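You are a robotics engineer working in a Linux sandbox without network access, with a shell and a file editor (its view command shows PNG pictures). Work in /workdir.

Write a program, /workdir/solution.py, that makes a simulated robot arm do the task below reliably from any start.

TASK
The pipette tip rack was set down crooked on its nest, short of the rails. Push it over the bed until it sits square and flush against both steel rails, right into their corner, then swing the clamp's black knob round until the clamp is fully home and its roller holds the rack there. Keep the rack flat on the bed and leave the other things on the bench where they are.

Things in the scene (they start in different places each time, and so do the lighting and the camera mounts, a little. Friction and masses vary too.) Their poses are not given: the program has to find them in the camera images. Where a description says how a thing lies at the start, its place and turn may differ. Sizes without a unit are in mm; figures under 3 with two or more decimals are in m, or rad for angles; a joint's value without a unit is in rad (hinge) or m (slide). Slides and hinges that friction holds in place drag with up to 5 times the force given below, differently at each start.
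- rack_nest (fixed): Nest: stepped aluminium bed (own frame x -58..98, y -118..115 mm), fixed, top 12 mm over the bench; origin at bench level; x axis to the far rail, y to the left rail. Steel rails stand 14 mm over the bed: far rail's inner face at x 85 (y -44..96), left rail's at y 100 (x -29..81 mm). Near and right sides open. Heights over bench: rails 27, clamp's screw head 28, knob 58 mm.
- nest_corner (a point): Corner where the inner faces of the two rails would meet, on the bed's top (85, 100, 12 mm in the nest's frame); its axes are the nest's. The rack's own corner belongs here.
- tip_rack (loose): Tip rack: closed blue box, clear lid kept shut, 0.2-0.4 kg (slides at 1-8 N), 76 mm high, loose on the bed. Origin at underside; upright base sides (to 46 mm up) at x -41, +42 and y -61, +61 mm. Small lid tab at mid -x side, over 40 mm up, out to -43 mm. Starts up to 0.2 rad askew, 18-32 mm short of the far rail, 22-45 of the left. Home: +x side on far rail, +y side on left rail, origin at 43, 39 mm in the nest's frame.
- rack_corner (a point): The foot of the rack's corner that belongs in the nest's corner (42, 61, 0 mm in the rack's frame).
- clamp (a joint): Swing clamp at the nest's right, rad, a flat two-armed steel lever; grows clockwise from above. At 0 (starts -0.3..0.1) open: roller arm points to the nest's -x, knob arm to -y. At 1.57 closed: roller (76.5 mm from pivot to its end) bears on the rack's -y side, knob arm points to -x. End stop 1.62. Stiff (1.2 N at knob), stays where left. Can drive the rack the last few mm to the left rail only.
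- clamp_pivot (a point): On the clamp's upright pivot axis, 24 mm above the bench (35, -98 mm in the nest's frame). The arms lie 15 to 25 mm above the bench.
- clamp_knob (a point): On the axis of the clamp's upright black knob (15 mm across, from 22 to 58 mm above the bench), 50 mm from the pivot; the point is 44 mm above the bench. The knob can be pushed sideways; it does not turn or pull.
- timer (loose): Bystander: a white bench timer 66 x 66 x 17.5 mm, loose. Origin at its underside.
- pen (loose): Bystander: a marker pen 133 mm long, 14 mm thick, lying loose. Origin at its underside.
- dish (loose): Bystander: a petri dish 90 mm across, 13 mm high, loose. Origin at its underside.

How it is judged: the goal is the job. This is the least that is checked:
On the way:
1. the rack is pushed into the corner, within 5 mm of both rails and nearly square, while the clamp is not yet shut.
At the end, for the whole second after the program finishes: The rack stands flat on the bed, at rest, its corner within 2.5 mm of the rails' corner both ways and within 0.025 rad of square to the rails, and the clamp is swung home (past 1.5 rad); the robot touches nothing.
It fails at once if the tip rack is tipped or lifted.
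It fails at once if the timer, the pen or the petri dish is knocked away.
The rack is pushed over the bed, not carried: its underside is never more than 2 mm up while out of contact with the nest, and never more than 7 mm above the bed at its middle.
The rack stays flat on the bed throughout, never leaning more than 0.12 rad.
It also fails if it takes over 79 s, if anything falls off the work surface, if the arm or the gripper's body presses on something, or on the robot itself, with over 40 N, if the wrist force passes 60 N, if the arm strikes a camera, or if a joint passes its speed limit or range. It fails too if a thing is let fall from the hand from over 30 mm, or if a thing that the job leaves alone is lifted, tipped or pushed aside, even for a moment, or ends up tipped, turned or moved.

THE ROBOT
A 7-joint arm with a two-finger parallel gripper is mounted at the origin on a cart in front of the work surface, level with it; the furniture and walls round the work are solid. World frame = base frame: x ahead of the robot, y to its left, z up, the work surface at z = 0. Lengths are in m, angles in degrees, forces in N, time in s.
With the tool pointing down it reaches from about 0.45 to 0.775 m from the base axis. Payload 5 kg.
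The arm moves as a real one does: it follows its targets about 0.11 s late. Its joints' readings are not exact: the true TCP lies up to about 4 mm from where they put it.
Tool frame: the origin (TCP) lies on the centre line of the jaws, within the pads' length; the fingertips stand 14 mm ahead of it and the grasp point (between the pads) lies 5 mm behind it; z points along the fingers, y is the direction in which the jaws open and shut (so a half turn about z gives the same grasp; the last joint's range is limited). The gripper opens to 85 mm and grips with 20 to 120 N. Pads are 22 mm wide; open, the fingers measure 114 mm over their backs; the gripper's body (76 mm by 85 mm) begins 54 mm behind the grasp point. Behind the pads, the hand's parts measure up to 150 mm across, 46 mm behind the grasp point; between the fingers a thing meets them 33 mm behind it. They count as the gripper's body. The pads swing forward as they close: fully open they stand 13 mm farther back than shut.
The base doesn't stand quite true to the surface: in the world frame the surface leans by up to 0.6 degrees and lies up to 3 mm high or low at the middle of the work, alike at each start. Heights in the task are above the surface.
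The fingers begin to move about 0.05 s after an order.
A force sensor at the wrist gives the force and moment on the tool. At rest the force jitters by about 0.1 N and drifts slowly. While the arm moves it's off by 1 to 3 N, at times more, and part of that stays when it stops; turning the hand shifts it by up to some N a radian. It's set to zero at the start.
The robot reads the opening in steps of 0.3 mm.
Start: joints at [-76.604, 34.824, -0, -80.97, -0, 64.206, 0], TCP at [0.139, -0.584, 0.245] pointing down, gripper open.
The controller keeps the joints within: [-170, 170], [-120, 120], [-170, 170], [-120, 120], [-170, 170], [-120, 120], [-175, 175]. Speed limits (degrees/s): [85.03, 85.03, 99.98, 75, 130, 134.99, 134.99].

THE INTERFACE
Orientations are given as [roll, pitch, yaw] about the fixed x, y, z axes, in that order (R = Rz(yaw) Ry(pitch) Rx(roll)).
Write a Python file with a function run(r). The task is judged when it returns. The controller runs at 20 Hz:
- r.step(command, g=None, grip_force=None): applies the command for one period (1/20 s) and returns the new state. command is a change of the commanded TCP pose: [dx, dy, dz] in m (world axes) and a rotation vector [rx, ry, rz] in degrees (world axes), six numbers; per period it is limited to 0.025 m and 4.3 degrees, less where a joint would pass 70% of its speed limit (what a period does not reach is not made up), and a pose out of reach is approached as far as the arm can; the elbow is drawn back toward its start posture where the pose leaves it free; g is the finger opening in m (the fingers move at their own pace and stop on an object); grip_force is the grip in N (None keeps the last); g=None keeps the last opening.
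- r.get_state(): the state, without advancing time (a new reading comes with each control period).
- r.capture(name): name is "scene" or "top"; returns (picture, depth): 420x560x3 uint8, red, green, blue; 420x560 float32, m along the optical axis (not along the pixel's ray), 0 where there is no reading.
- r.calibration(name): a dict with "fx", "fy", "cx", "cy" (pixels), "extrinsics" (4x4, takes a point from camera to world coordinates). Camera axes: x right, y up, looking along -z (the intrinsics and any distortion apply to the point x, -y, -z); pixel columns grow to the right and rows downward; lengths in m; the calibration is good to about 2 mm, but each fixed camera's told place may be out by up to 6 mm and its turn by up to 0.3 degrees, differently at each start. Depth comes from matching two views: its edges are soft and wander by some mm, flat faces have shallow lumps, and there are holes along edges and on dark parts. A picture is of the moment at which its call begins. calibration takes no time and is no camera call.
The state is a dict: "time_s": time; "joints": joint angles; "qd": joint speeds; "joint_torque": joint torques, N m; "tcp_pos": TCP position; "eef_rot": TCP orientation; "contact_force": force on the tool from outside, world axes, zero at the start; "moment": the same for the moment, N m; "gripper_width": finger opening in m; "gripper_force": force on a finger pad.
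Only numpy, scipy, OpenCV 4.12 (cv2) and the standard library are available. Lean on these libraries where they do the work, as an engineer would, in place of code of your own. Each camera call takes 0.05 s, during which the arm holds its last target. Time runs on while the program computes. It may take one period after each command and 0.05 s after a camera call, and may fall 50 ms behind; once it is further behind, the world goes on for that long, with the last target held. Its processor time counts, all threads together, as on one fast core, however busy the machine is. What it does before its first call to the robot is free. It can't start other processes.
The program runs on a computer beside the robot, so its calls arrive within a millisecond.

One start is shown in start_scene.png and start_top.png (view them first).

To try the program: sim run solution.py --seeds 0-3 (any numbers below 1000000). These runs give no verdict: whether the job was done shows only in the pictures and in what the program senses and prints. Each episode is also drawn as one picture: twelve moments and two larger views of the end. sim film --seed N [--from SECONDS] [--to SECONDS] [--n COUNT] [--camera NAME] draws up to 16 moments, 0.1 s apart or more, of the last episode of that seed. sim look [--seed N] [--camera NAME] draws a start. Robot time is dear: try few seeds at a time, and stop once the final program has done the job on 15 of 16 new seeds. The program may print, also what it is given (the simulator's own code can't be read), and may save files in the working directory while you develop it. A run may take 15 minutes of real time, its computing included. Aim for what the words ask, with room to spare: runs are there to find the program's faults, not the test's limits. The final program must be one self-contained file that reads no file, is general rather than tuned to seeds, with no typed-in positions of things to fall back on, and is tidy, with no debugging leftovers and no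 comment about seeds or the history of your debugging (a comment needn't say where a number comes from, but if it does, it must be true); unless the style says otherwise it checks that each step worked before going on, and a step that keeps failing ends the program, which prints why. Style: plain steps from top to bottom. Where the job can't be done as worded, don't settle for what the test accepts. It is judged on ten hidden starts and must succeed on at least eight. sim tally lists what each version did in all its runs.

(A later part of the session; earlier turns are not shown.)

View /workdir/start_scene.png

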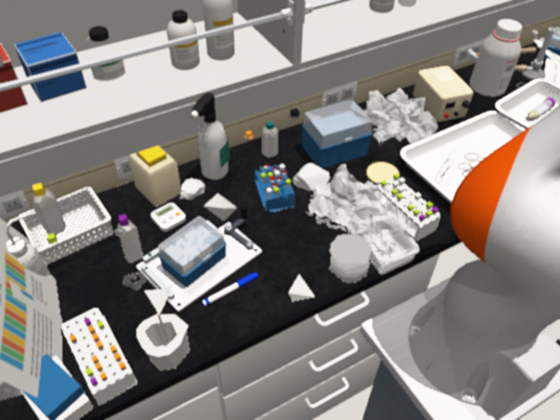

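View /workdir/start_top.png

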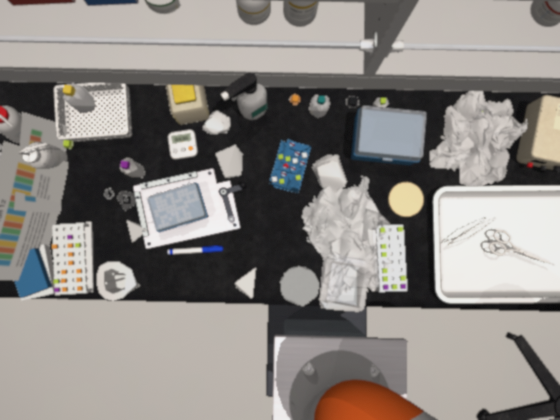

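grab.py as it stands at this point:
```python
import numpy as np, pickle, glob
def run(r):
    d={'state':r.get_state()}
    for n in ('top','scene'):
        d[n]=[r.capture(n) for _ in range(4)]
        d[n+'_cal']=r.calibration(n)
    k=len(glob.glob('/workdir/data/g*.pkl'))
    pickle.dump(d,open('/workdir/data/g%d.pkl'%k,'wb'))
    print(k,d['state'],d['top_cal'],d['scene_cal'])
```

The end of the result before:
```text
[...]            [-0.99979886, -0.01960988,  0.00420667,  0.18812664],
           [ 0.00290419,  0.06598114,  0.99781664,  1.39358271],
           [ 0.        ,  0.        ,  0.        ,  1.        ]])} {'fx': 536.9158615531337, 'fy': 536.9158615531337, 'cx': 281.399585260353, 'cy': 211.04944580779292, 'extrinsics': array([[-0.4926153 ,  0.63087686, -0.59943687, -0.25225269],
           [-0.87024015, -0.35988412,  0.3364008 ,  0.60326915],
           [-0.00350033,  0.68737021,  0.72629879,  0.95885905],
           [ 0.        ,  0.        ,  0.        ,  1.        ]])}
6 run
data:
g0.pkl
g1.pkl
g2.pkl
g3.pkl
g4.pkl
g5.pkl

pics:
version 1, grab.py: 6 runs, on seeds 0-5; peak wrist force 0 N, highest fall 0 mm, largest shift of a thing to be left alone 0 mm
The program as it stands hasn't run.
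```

```bash
cd /workdir; cat > v.py <<'E'
import pickle,numpy as np,cv2
def cloud(dep,c):
    v,u=np.mgrid[:420,:560]
    p=np.stack([(u-c['cx'])/c['fx']*dep,-(v-c['cy'])/c['fy']*dep,-dep],-1)
    T=c['extrinsics'];return p@T[:3,:3].T+T[:3,3]
if __name__=='__main__':
  rows=[];rows2=[]
  for k in range(6):
    d=pickle.load(open(f'data/g{k}.pkl','rb'))
    rows.append(d['top'][0][0][...,::-1]);rows2.append(d['scene'][0][0][...,::-1])
    print(d['top_cal'].keys(),np.std([x[1] for x in d['top']],0)[200,100:120], np.std([x[0] for x in d['top']],0).mean())
  cv2.imwrite('a.png',np.vstack([np.hstack(rows[:3]),np.hstack(rows[3:])]))
  cv2.imwrite('b.png',np.vstack([np.hstack(rows2[:3]),np.hstack(rows2[3:])]))
E
python3 v.py
```

View /workdir/a.png

View /workdir/b.png

```text
dict_keys(['fx', 'fy', 'cx', 'cy', 'extrinsics']) [0.00158026 0.00266527 0.0041204  0.00105675 0.00069777 0.0025068
 0.00243765 0.00076571 0.0015967  0.00353899 0.00208005 0.00284774
 0.00210047 0.00132611 0.00088218 0.00186025 0.00130985 0.00341983
 0.00064438 0.00243526] 0.3584182499947541
dict_keys(['fx', 'fy', 'cx', 'cy', 'extrinsics']) [0.00339426 0.00223523 0.0072577  0.         0.         0.6177602
 0.53235596 0.54150265 0.         0.57099485 0.5748065  0.66128045
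 0.5687895  0.         0.5774956  0.58661836 0.00357444 0.0028077
 0.00214253 0.00146136] 0.34429946015482615
dict_keys(['fx', 'fy', 'cx', 'cy', 'extrinsics']) [0.0000000e+00 5.4659551e-01 1.2275367e-03 5.4935509e-01 5.6837064e-01
 5.8441126e-01 0.0000000e+00 0.0000000e+00 0.0000000e+00 0.0000000e+00
 6.5603196e-03 2.0706046e-03 5.0458271e-04 5.1963008e-03 1.3168476e-03
 3.1793725e-03 2.4839330e-03 9.4405259e-04 1.4662964e-03 4.2525558e-03] 0.35445189182574777
dict_keys(['fx', 'fy', 'cx', 'cy', 'extrinsics']) [0.0105521  0.5951322  0.6738857  0.5468622  0.62818164 0.00772322
 0.5458662  0.         0.         0.564115   0.5663598  0.56817317
 0.59233075 0.0138957  0.00514689 0.00223732 0.00193273 0.00306158
 0.00100981 0.00221162] 0.3520770348105204
dict_keys(['fx', 'fy', 'cx', 'cy', 'extrinsics']) [0.54965085 0.5498705  0.         0.         0.         0.5870307
 0.59019977 0.         0.         0.         0.58741504 0.5917653
 0.00522766 0.00325343 0.00242239 0.00294568 0.00245742 0.00361949
 0.00285321 0.00064623] 0.3497881153622142
dict_keys(['fx', 'fy', 'cx', 'cy', 'extrinsics']) [0.59385896 0.59353167 0.59335876 0.59344316 0.5931697  0.5926241
 0.00162597 0.00308556 0.00272595 0.00202334 0.00205361 0.00131714
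 0.5945322  0.0025808  0.00242358 0.00362174 0.00072027 0.00259656
 0.5943277  0.59424937] 0.3445683622646777
```

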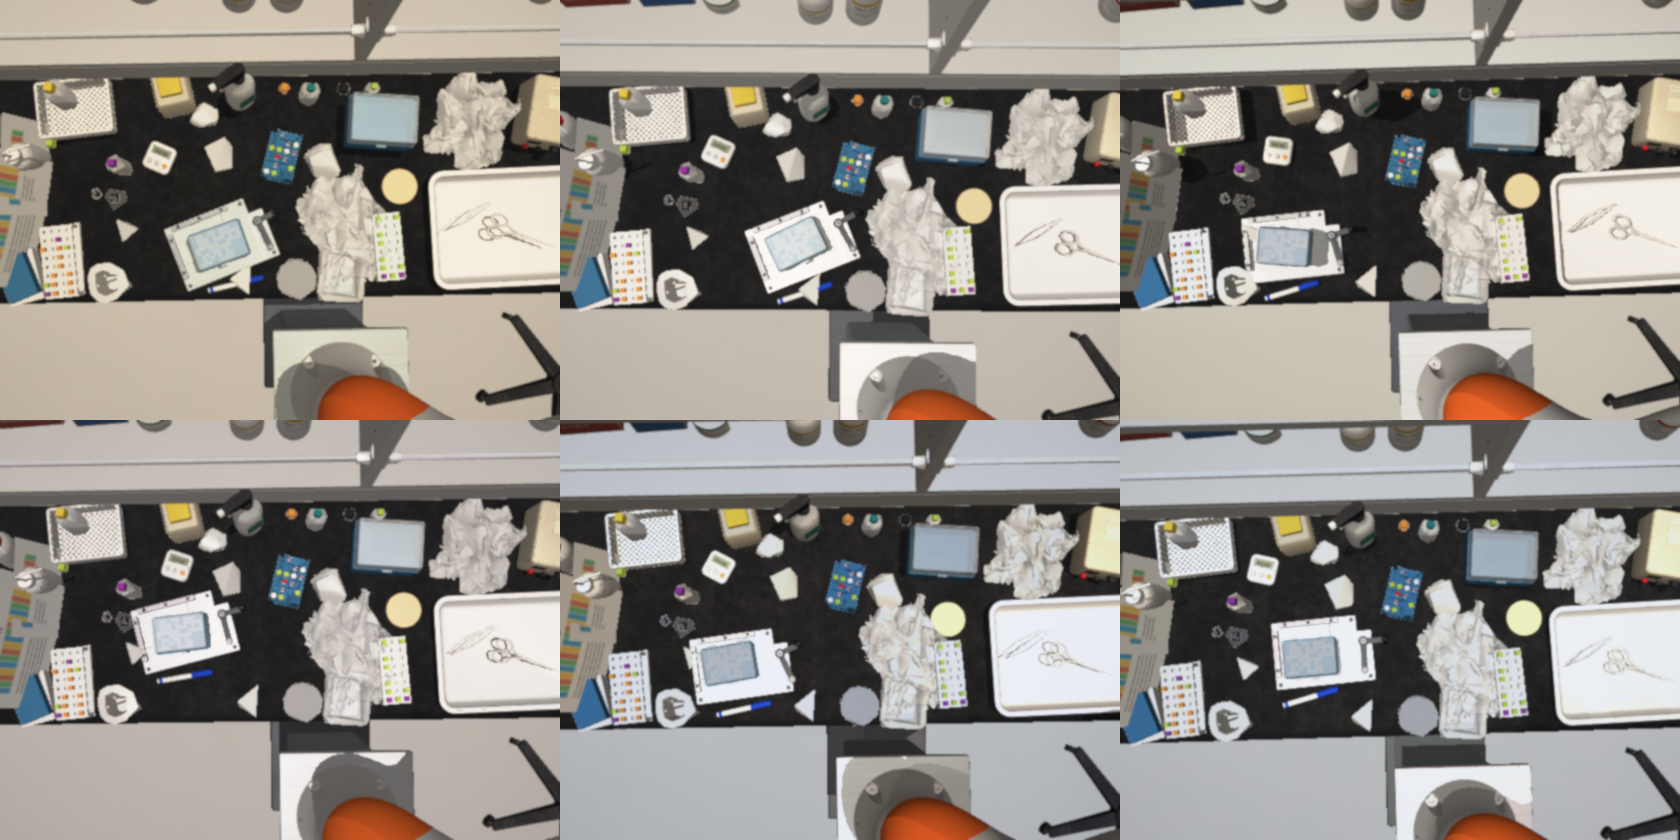

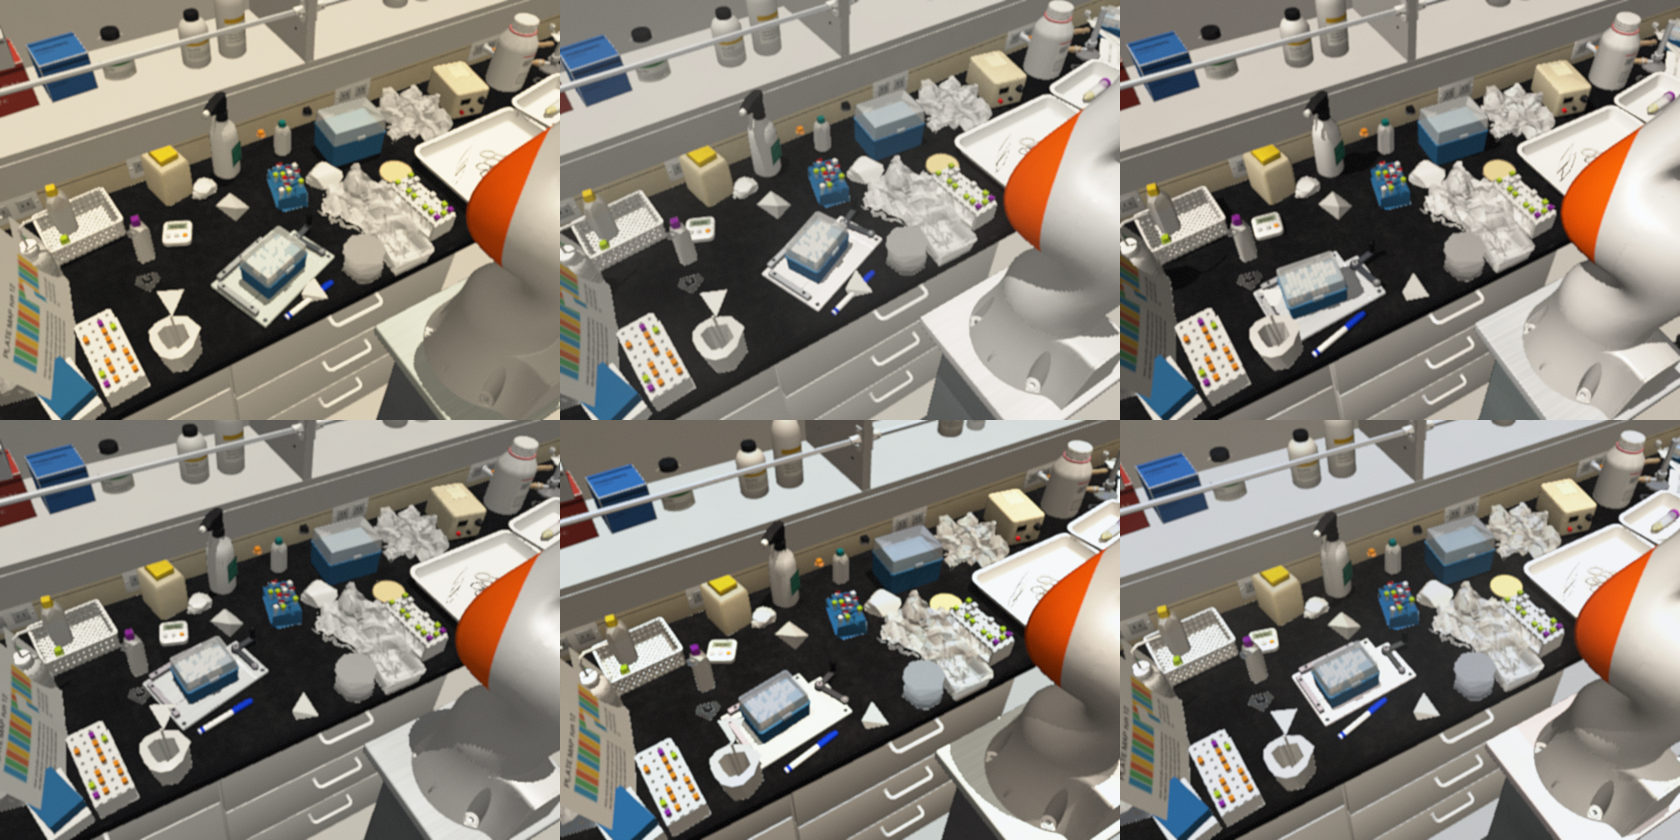

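```bash
cd /workdir; cat > v2.py <<'E'
import pickle,numpy as np,cv2
from v import cloud
def proj(P,c):
    T=c['extrinsics'];q=(P-T[:3,3])@T[:3,:3]
    return (c['cx']+c['fx']*q[...,0]/-q[...,2]).astype('f4'),(c['cy']-c['fy']*q[...,1]/-q[...,2]).astype('f4')
A=[];B=[]
for k in range(6):
    d=pickle.load(open(f'data/g{k}.pkl','rb'));c=d['top_cal']
    i,j=np.mgrid[:560,:640]
    P=np.stack([.66-i*.0006,.50-j*.0006,0*i+.012],-1)
    u,v=proj(P,c)
    im=np.mean([x[0] for x in d['top']],0).astype('u1')
    D=np.array([x[1] for x in d['top']]);D[D==0]=np.nan
    dep=np.nanmean(D,0)
    z=cloud(dep,c)[...,2]
    A.append(cv2.remap(im[...,::-1],u,v,cv2.INTER_CUBIC))
    zz=cv2.remap(z.astype('f4'),u,v,cv2.INTER_NEAREST)
    col=cv2.applyColorMap(np.clip((np.nan_to_num(zz)+.01)/.11*255,0,255).astype('u1'),cv2.COLORMAP_TURBO);col[np.isnan(zz)]=0
    B.append(col)
cv2.imwrite('a.png',np.vstack([np.hstack(A[:3]),np.hstack(A[3:])]))
cv2.imwrite('b.png',np.vstack([np.hstack(B[:3]),np.hstack(B[3:])]))
E
python3 v2.py 2>/dev/null; sim look --seed 0; sim look --seed 0 --camera foo; ls pics
```

View /workdir/a.png

View /workdir/b.png

```text
picture: /workdir/pics/look_1.png
look_1.png
refused: cameras: scene, top
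```

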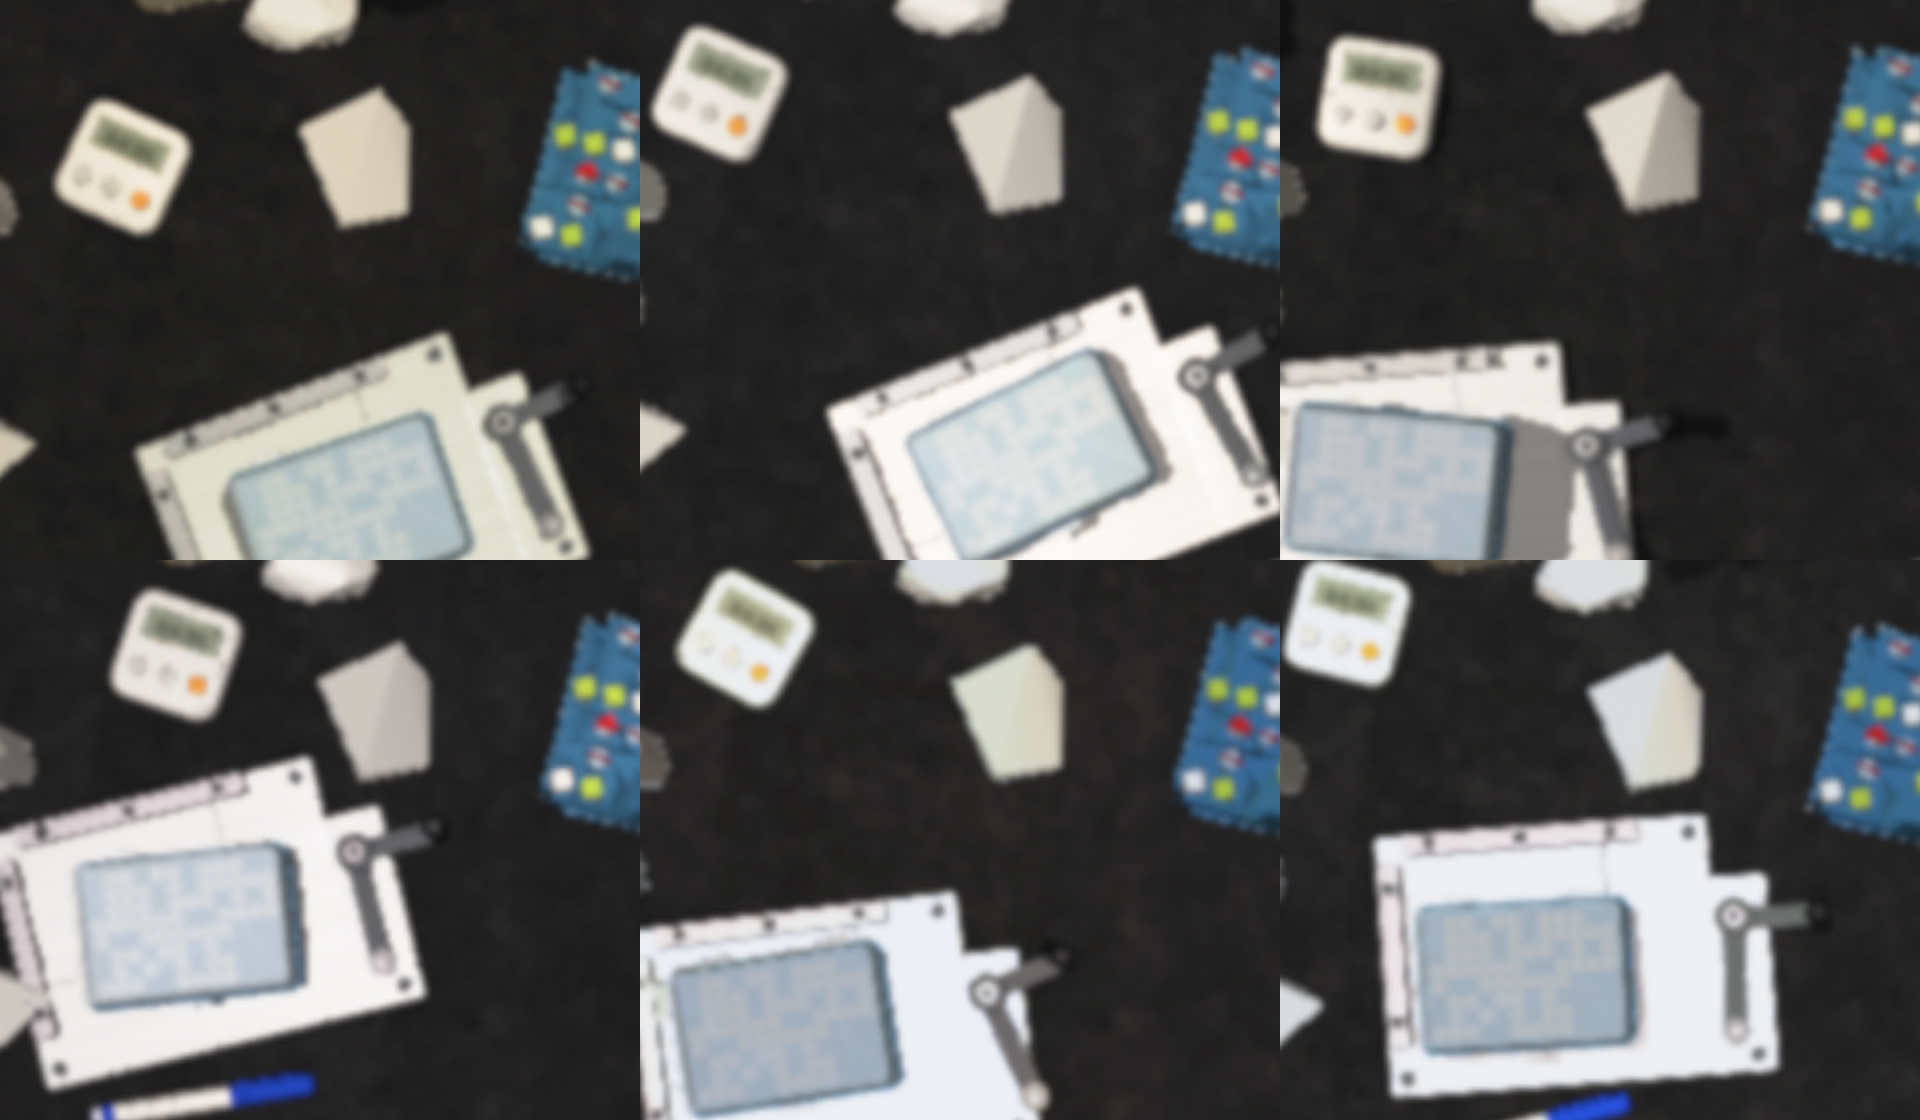

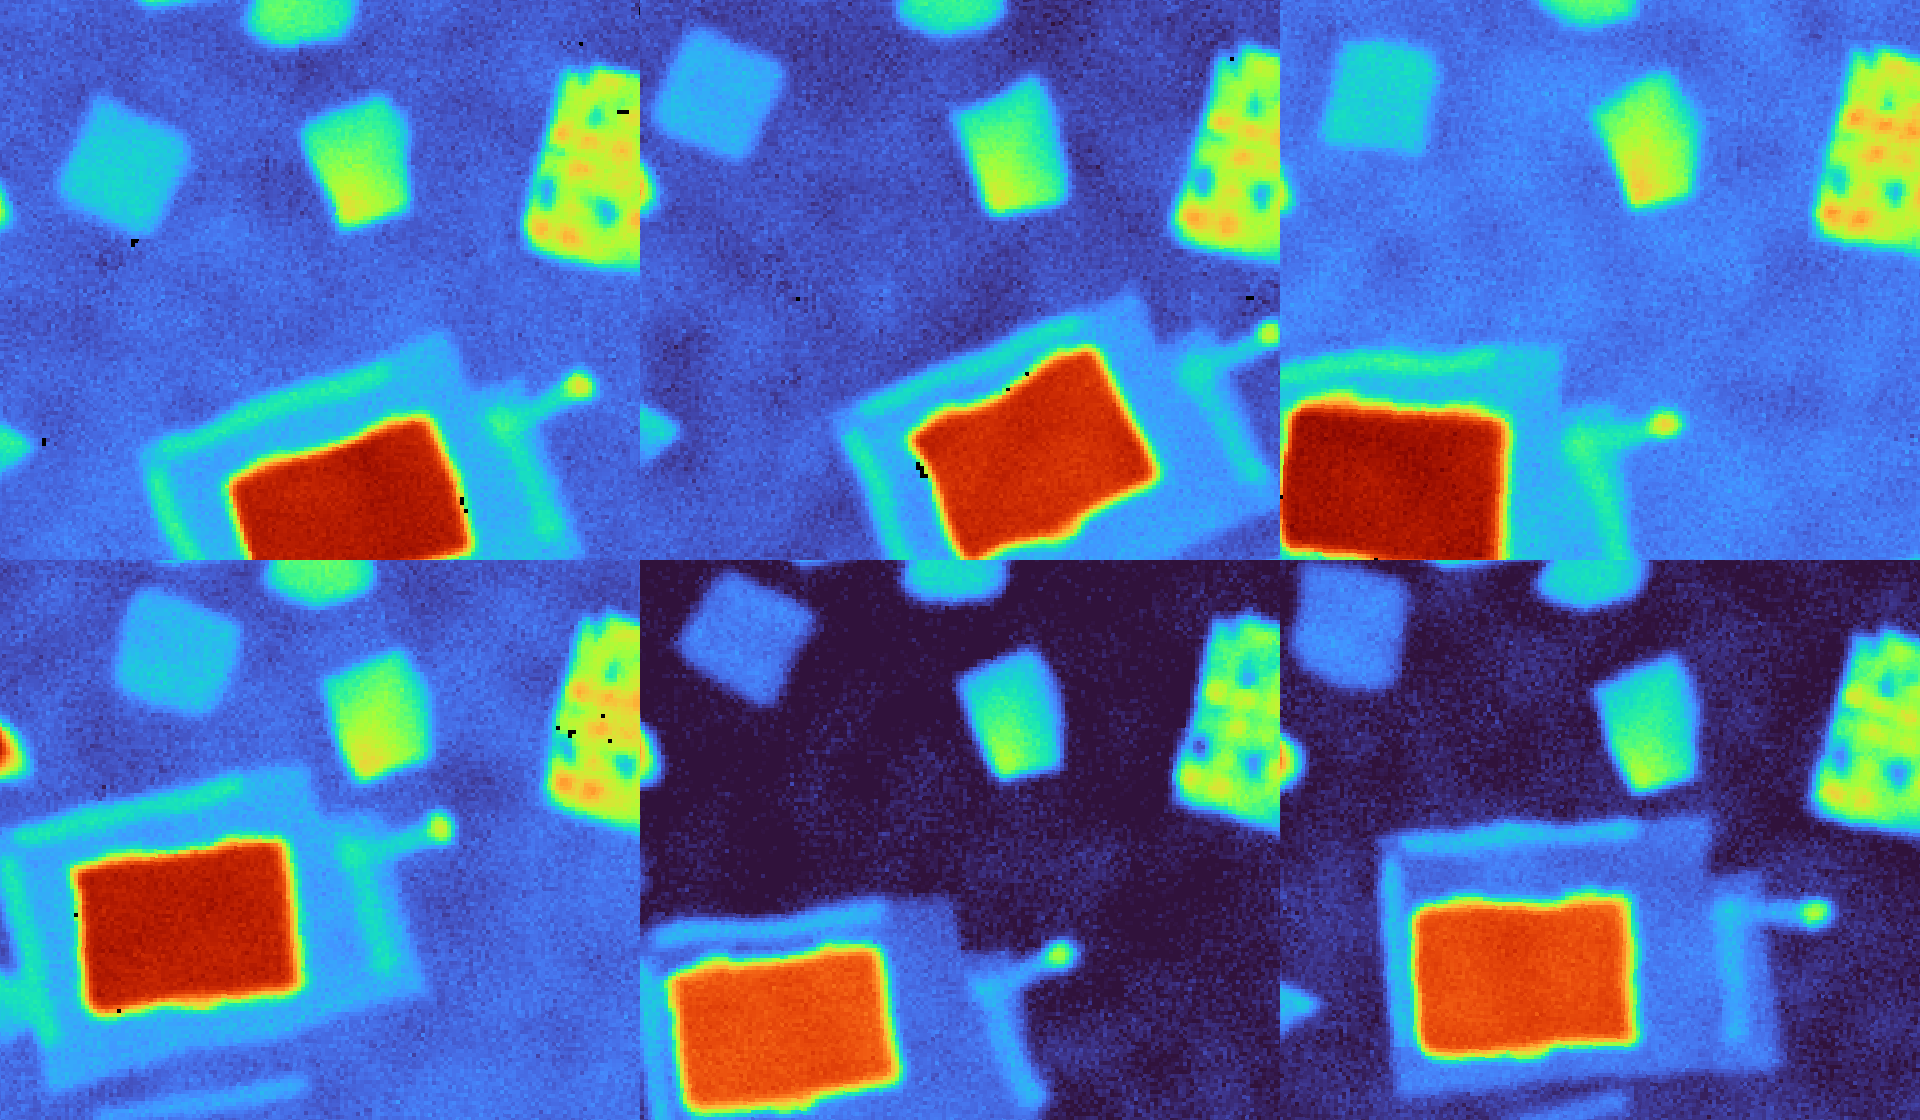

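```bash
cd /workdir; cat > p.py <<'E'
import numpy as np, cv2
from scipy import ndimage, optimize
def rot2(a): return np.array([[np.cos(a),-np.sin(a)],[np.sin(a),np.cos(a)]])
def place(pose,xy): return np.asarray(xy)@rot2(pose[2]).T+pose[:2]
def local(pose,xy): return (np.asarray(xy)-pose[:2])@rot2(pose[2])
class View:
    def __init__(s,shots,cal):
        s.cal=cal;s.T=cal['extrinsics']
        s.rgb=np.mean([p for p,_ in shots],0,dtype='f4')
        D=np.array([d for _,d in shots]);n=(D>0).sum(0)
        dep=np.where(n>0,D.sum(0)/np.maximum(n,1),np.nan)
        v,u=np.mgrid[:420,:560]
        p=np.stack([(u-cal['cx'])/cal['fx']*dep,-(v-cal['cy'])/cal['fy']*dep,-dep],-1)
        s.pts=p@s.T[:3,:3].T+s.T[:3,3]
        q=s.pts[::3,::3][s.rgb[::3,::3].max(2)<70]
        q=q[np.abs(q[:,2])<.025]
        A=np.c_[q[:,:2],np.ones(len(q))];pl=np.array([0,0,np.median(q[:,2])])
        for tol in(.008,.005,.004):
            k=np.abs(A@pl-q[:,2])<tol;pl=np.linalg.lstsq(A[k],q[k,2],rcond=None)[0]
        s.plane=pl
        s.h=s.pts[...,2]-s.pts[...,:2]@pl[:2]-pl[2]
    def pixel(s,xy,h):
        z=xy@s.plane[:2]+s.plane[2]+h
        q=(np.concatenate([xy,z[...,None]],-1)-s.T[:3,3])@s.T[:3,:3];c=s.cal
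        return np.stack([c['cx']-c['fx']*q[...,0]/q[...,2],c['cy']+c['fy']*q[...,1]/q[...,2]],-1)
    def sample(s,img,xy,h):
        uv=s.pixel(xy,h).astype('f4')
        return cv2.remap(img,uv[...,0],uv[...,1],cv2.INTER_CUBIC)
E
cat > v3.py <<'E'
from p import *
import pickle
guess={0:(.66-331*.0006,.5-445*.0006,21),1:(.66-288*.0006,.5-498*.0006,22),2:(.66-342*.0006,.5-280*.0006,4),3:(.66-197*.0006,.5-312*.0006,13.5),4:(.66-331*.0006,.5-316*.0006,6),5:(.66-255*.0006,.5-425*.0006,4)}
A=[];B=[]
for k in range(6):
    d=pickle.load(open(f'data/g{k}.pkl','rb'))
    V=View(d['top'],d['top_cal']);S=View(d['scene'],d['scene_cal'])
    x,y,a=guess[k];a=np.radians(a);o=np.array([x,y])-rot2(a)@[.098,-.08];pose=np.r_[o,a]
    print(k,pose,np.hypot(*o),V.plane,S.plane,V.plane@[*o,1],S.plane@[*o,1])
    i,j=np.mgrid[:440,:620]
    xy=place(pose,np.stack([.12-i*.0005,.135-j*.0005],-1))
    A.append(V.sample(V.rgb,xy,.012)[...,::-1]);B.append(S.sample(S.rgb,xy,.012)[...,::-1])
cv2.imwrite('a.png',np.vstack([np.hstack(A[:3]),np.hstack(A[3:]),np.hstack(B[:3]),np.hstack(B[3:])]))
E
python3 v3.py
```

View /workdir/a.png

```text
0 [0.34123968 0.27256638 0.36651914] 0.43673441534956936 [-0.00954158  0.00322123  0.006683  ] [-0.00684959  0.00292394 -0.00102103] 0.004305032291902339 -0.0025614112001090235
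1 [0.36636745 0.23866326 0.38397244] 0.4372473723767517 [-0.00883488 -0.00032288  0.00410689] [-0.01209314  0.00411155  0.00221563] 0.0007930176322141018 -0.0012336302573893749
2 [0.35145821 0.40496899 0.06981317] 0.5362114811504046 [-0.00650658  0.00201961  0.00884954] [-0.00682242  0.00348693 -0.00183078] 0.007380632840896443 -0.0028164699303776
3 [0.42783212 0.36771195 0.23561945] 0.5641386340854054 [-0.0084193  -0.00444509  0.00803809] [-0.00512791 -0.00281984  0.00320069] 0.0028015347812588177 -3.0085454688764078e-05
4 [0.35557458 0.37971796 0.10471976] 0.520210544669313 [-0.00981338 -0.00038675 -0.00404784] [-0.00851965 -0.00181792  0.00635089] -0.0076840839105202395 0.002631223488473545
5 [0.40365821 0.31796899 0.06981317] 0.5138523376889994 [-0.01051088  0.00044753 -0.00212781] [-0.00950198 -0.00059612  0.00406472] -0.0062283137996778275 3.962346340388723e-05
[ WARN:0@0.998] global loadsave.cpp:1063 imwrite_ Unsupported depth image for selected encoder is fallbacked to CV_8U.
```

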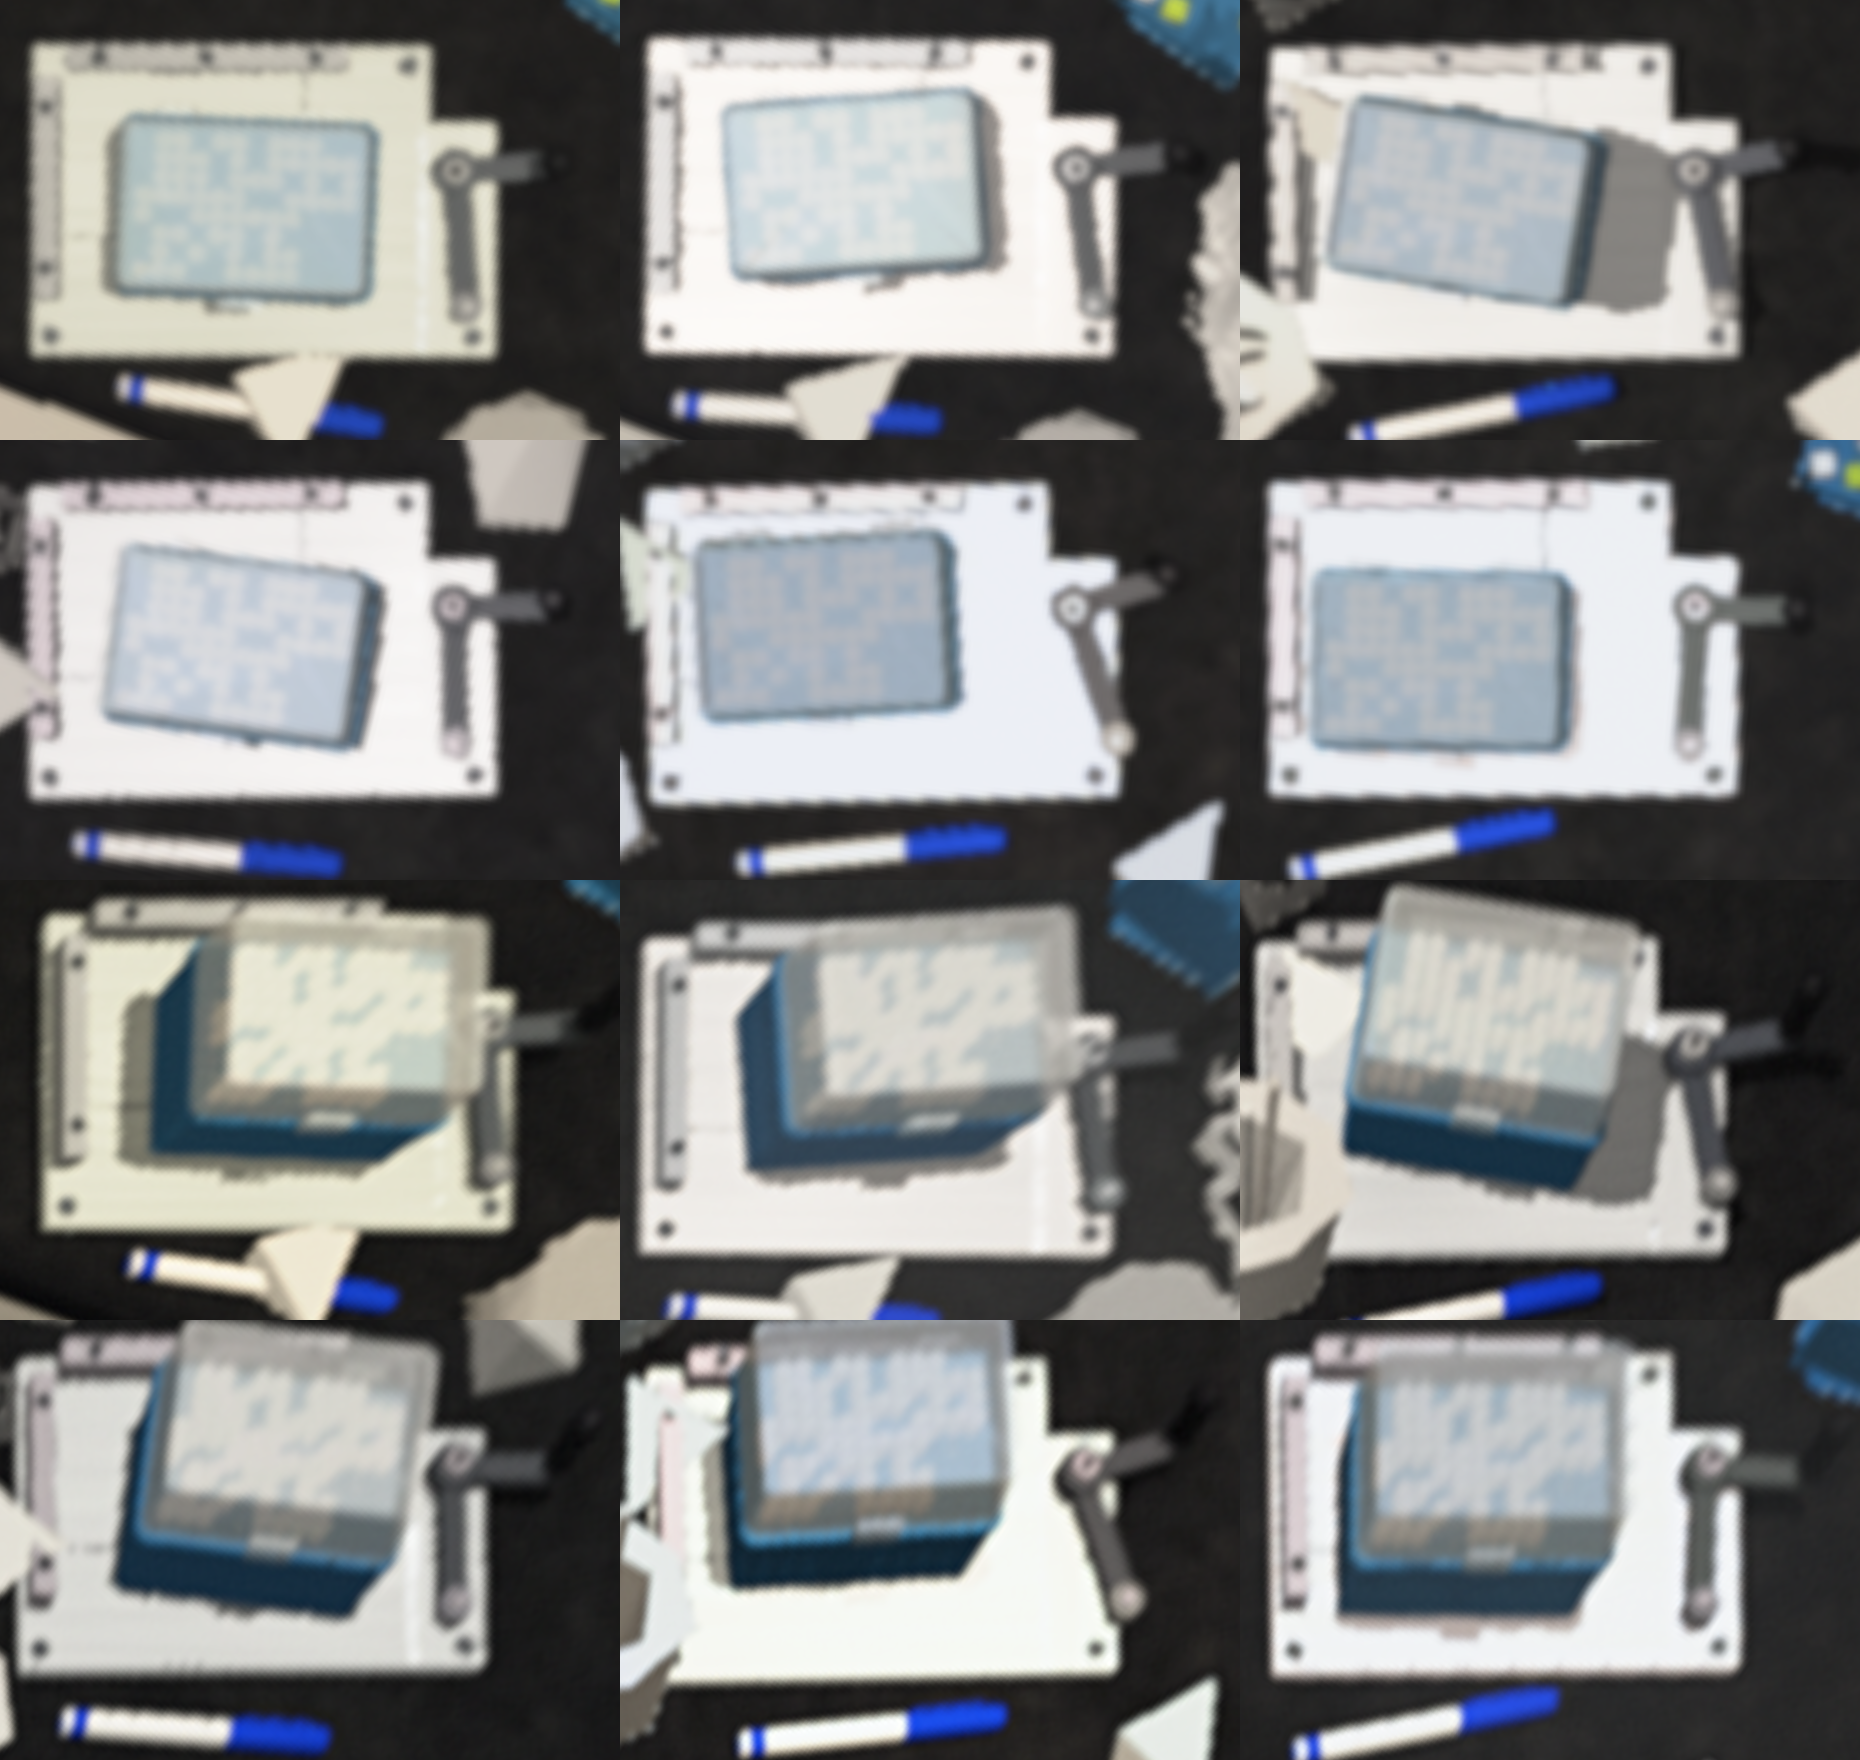

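```bash
cd /workdir; cat > grab.py <<'E'
import numpy as np, pickle, os
def run(r):
    d={'state':r.get_state()}
    for n in ('top','scene'):
        d[n]=[r.capture(n) for _ in range(4)]
        d[n+'_cal']=r.calibration(n)
    k=6
    while True:
        try: f=open('/workdir/data/g%d.pkl'%k,'xb');break
        except FileExistsError: k+=1
    pickle.dump(d,f);f.close()
    print('file',k)
E
sim run grab.py --seeds 6-23 | grep -E "seed|file" | paste - -
cat >> p.py <<'E'

BED_H=.012;RACK_H=.076
BED=np.array([(98,115),(-58,115),(-58,-118),(60,-118),(60,-85),(98,-85)])/1e3
def grid(x0,x1,y0,y1,step):
    return np.stack(np.meshgrid(np.arange(x0,x1,step),np.arange(y0,y1,step),indexing='ij'),-1)
def rough_racks(V):
    m=(np.abs(V.h-BED_H-RACK_H)<.012).astype('u1')
    m=cv2.morphologyEx(m,cv2.MORPH_OPEN,np.ones((5,5),'u1'))
    n,lab,st,_=cv2.connectedComponentsWithStats(m)
    out=[]
    for i in range(1,n):
        if st[i,4]<300: continue
        c,(w,l),a=cv2.minAreaRect(V.pts[lab==i][:,:2].astype('f4'))
        if w>l: w,l,a=l,w,a+90
        out.append((abs(w-.075)+abs(l-.114),np.r_[c,np.radians((a+90)%180-90)],w,l))
    return sorted(out,key=lambda t:t[0])
E
cat > v4.py <<'E'
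from p import *
import pickle
A=[]
for k in range(24):
    d=pickle.load(open(f'data/g{k}.pkl','rb'))
    V=View(d['top'],d['top_cal'])
    o=rough_racks(V);print(k,o[0][1].round(3),np.hypot(*o[0][1][:2]).round(3),[np.round([x[0],x[2],x[3]],3) for x in o])
    A.append(cv2.resize(V.rgb[120:320,90:330,::-1],None,fx=1.3,fy=1.3).astype('u1'))
cv2.imwrite('a.png',np.vstack([np.hstack(A[i:i+6]) for i in range(0,24,6)]))
E
python3 v4.py
```

View /workdir/a.png

```text
seed 6: ran (1.7 s)	    file 7
seed 7: ran (1.7 s)	    file 9
seed 8: ran (1.7 s)	    file 8
seed 9: ran (1.7 s)	    file 6
seed 10: ran (1.7 s)	    file 11
seed 11: ran (1.7 s)	    file 10
seed 12: ran (1.7 s)	    file 12
seed 13: ran (1.7 s)	    file 13
seed 14: ran (1.7 s)	    file 14
seed 15: ran (1.7 s)	    file 15
seed 16: ran (1.7 s)	    file 16
seed 17: ran (1.7 s)	    file 17
seed 18: ran (1.7 s)	    file 18
seed 19: ran (1.7 s)	    file 19
seed 20: ran (1.7 s)	    file 21
seed 21: ran (1.7 s)	    file 20
seed 22: ran (1.7 s)	    file 23
seed 23: ran (1.7 s)	    file 22
0 [0.354 0.286 0.324] 0.455 [array([0.008, 0.077, 0.12 ]), array([0.041, 0.077, 0.153]), array([0.202, 0.018, 0.259])]
1 [0.385 0.262 0.466] 0.466 [array([0.014, 0.085, 0.117]), array([0.062, 0.05 , 0.151]), array([0.203, 0.018, 0.26 ])]
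2 [ 0.369  0.421 -0.073] 0.559 [array([0.014, 0.082, 0.121]), array([0.049, 0.084, 0.154]), array([0.209, 0.017, 0.265])]
3 [0.438 0.378 0.112] 0.579 [array([0.008, 0.081, 0.117]), array([0.045, 0.068, 0.152]), array([0.205, 0.016, 0.26 ])]
4 [0.378 0.405 0.123] 0.553 [array([0.006, 0.078, 0.117]), array([0.053, 0.087, 0.155]), array([0.195, 0.024, 0.258])]
5 [0.408 0.347 0.03 ] 0.536 [array([0.01 , 0.081, 0.118]), array([0.04 , 0.077, 0.152]), array([0.207, 0.017, 0.264])]
6 [0.431 0.421 0.481] 0.602 [array([0.008, 0.081, 0.116]), array([0.051, 0.059, 0.148]), array([0.199, 0.021, 0.259])]
7 [0.418 0.389 0.381] 0.571 [array([0.007, 0.079, 0.117]), array([0.046, 0.077, 0.158]), array([0.206, 0.02 , 0.265])]
8 [0.387 0.391 0.245] 0.55 [array([0.014, 0.083, 0.12 ]), array([0.059, 0.092, 0.156]), array([0.204, 0.018, 0.261])]
9 [0.418 0.362 0.257] 0.553 [array([0.009, 0.079, 0.119]), array([0.056, 0.094, 0.151]), array([0.147, 0.019, 0.206])]
10 [ 0.382  0.432 -0.085] 0.576 [array([0.015, 0.082, 0.122]), array([0.061, 0.058, 0.158]), array([0.203, 0.018, 0.26 ])]
11 [0.402 0.368 0.229] 0.545 [array([0.01 , 0.082, 0.117]), array([0.069, 0.109, 0.15 ]), array([0.2  , 0.021, 0.26 ])]
12 [0.505 0.36  0.353] 0.62 [array([0.011, 0.083, 0.117]), array([0.052, 0.084, 0.158]), array([0.205, 0.018, 0.263])]
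13 [0.385 0.337 0.14 ] 0.512 [array([0.009, 0.081, 0.118]), array([0.055, 0.056, 0.15 ]), array([0.204, 0.018, 0.261])]
14 [0.369 0.365 0.444] 0.519 [array([0.009, 0.08 , 0.117]), array([0.048, 0.064, 0.151]), array([0.201, 0.02 , 0.26 ])]
15 [0.39  0.433 0.229] 0.583 [array([0.01 , 0.08 , 0.118]), array([0.061, 0.053, 0.153]), array([0.201, 0.017, 0.257])]
16 [0.413 0.387 0.122] 0.567 [array([0.015, 0.081, 0.123]), array([0.048, 0.07 , 0.157]), array([0.201, 0.019, 0.259])]
17 [0.383 0.392 0.196] 0.548 [array([0.01 , 0.08 , 0.119]), array([0.051, 0.062, 0.153]), array([0.199, 0.023, 0.261])]
18 [ 0.445  0.347 -0.008] 0.565 [array([0.006, 0.079, 0.116]), array([0.047, 0.066, 0.152]), array([0.198, 0.018, 0.255])]
19 [0.478 0.379 0.112] 0.61 [array([0.008, 0.08 , 0.116]), array([0.051, 0.083, 0.156]), array([0.204, 0.021, 0.264])]
20 [0.362 0.367 0.289] 0.515 [array([0.01 , 0.082, 0.117]), array([0.058, 0.088, 0.159]), array([0.2  , 0.022, 0.261])]
21 [0.383 0.298 0.076] 0.486 [array([0.009, 0.08 , 0.118]), array([0.061, 0.101, 0.149]), array([0.199, 0.02 , 0.258])]
22 [ 0.362  0.372 -0.041] 0.519 [array([0.016, 0.083, 0.122]), array([0.066, 0.102, 0.153]), array([0.191, 0.019, 0.249])]
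23 [0.408 0.43  0.378] 0.593 [array([0.014, 0.084, 0.119]), array([0.044, 0.074, 0.158]), array([0.205, 0.018, 0.263])]
```

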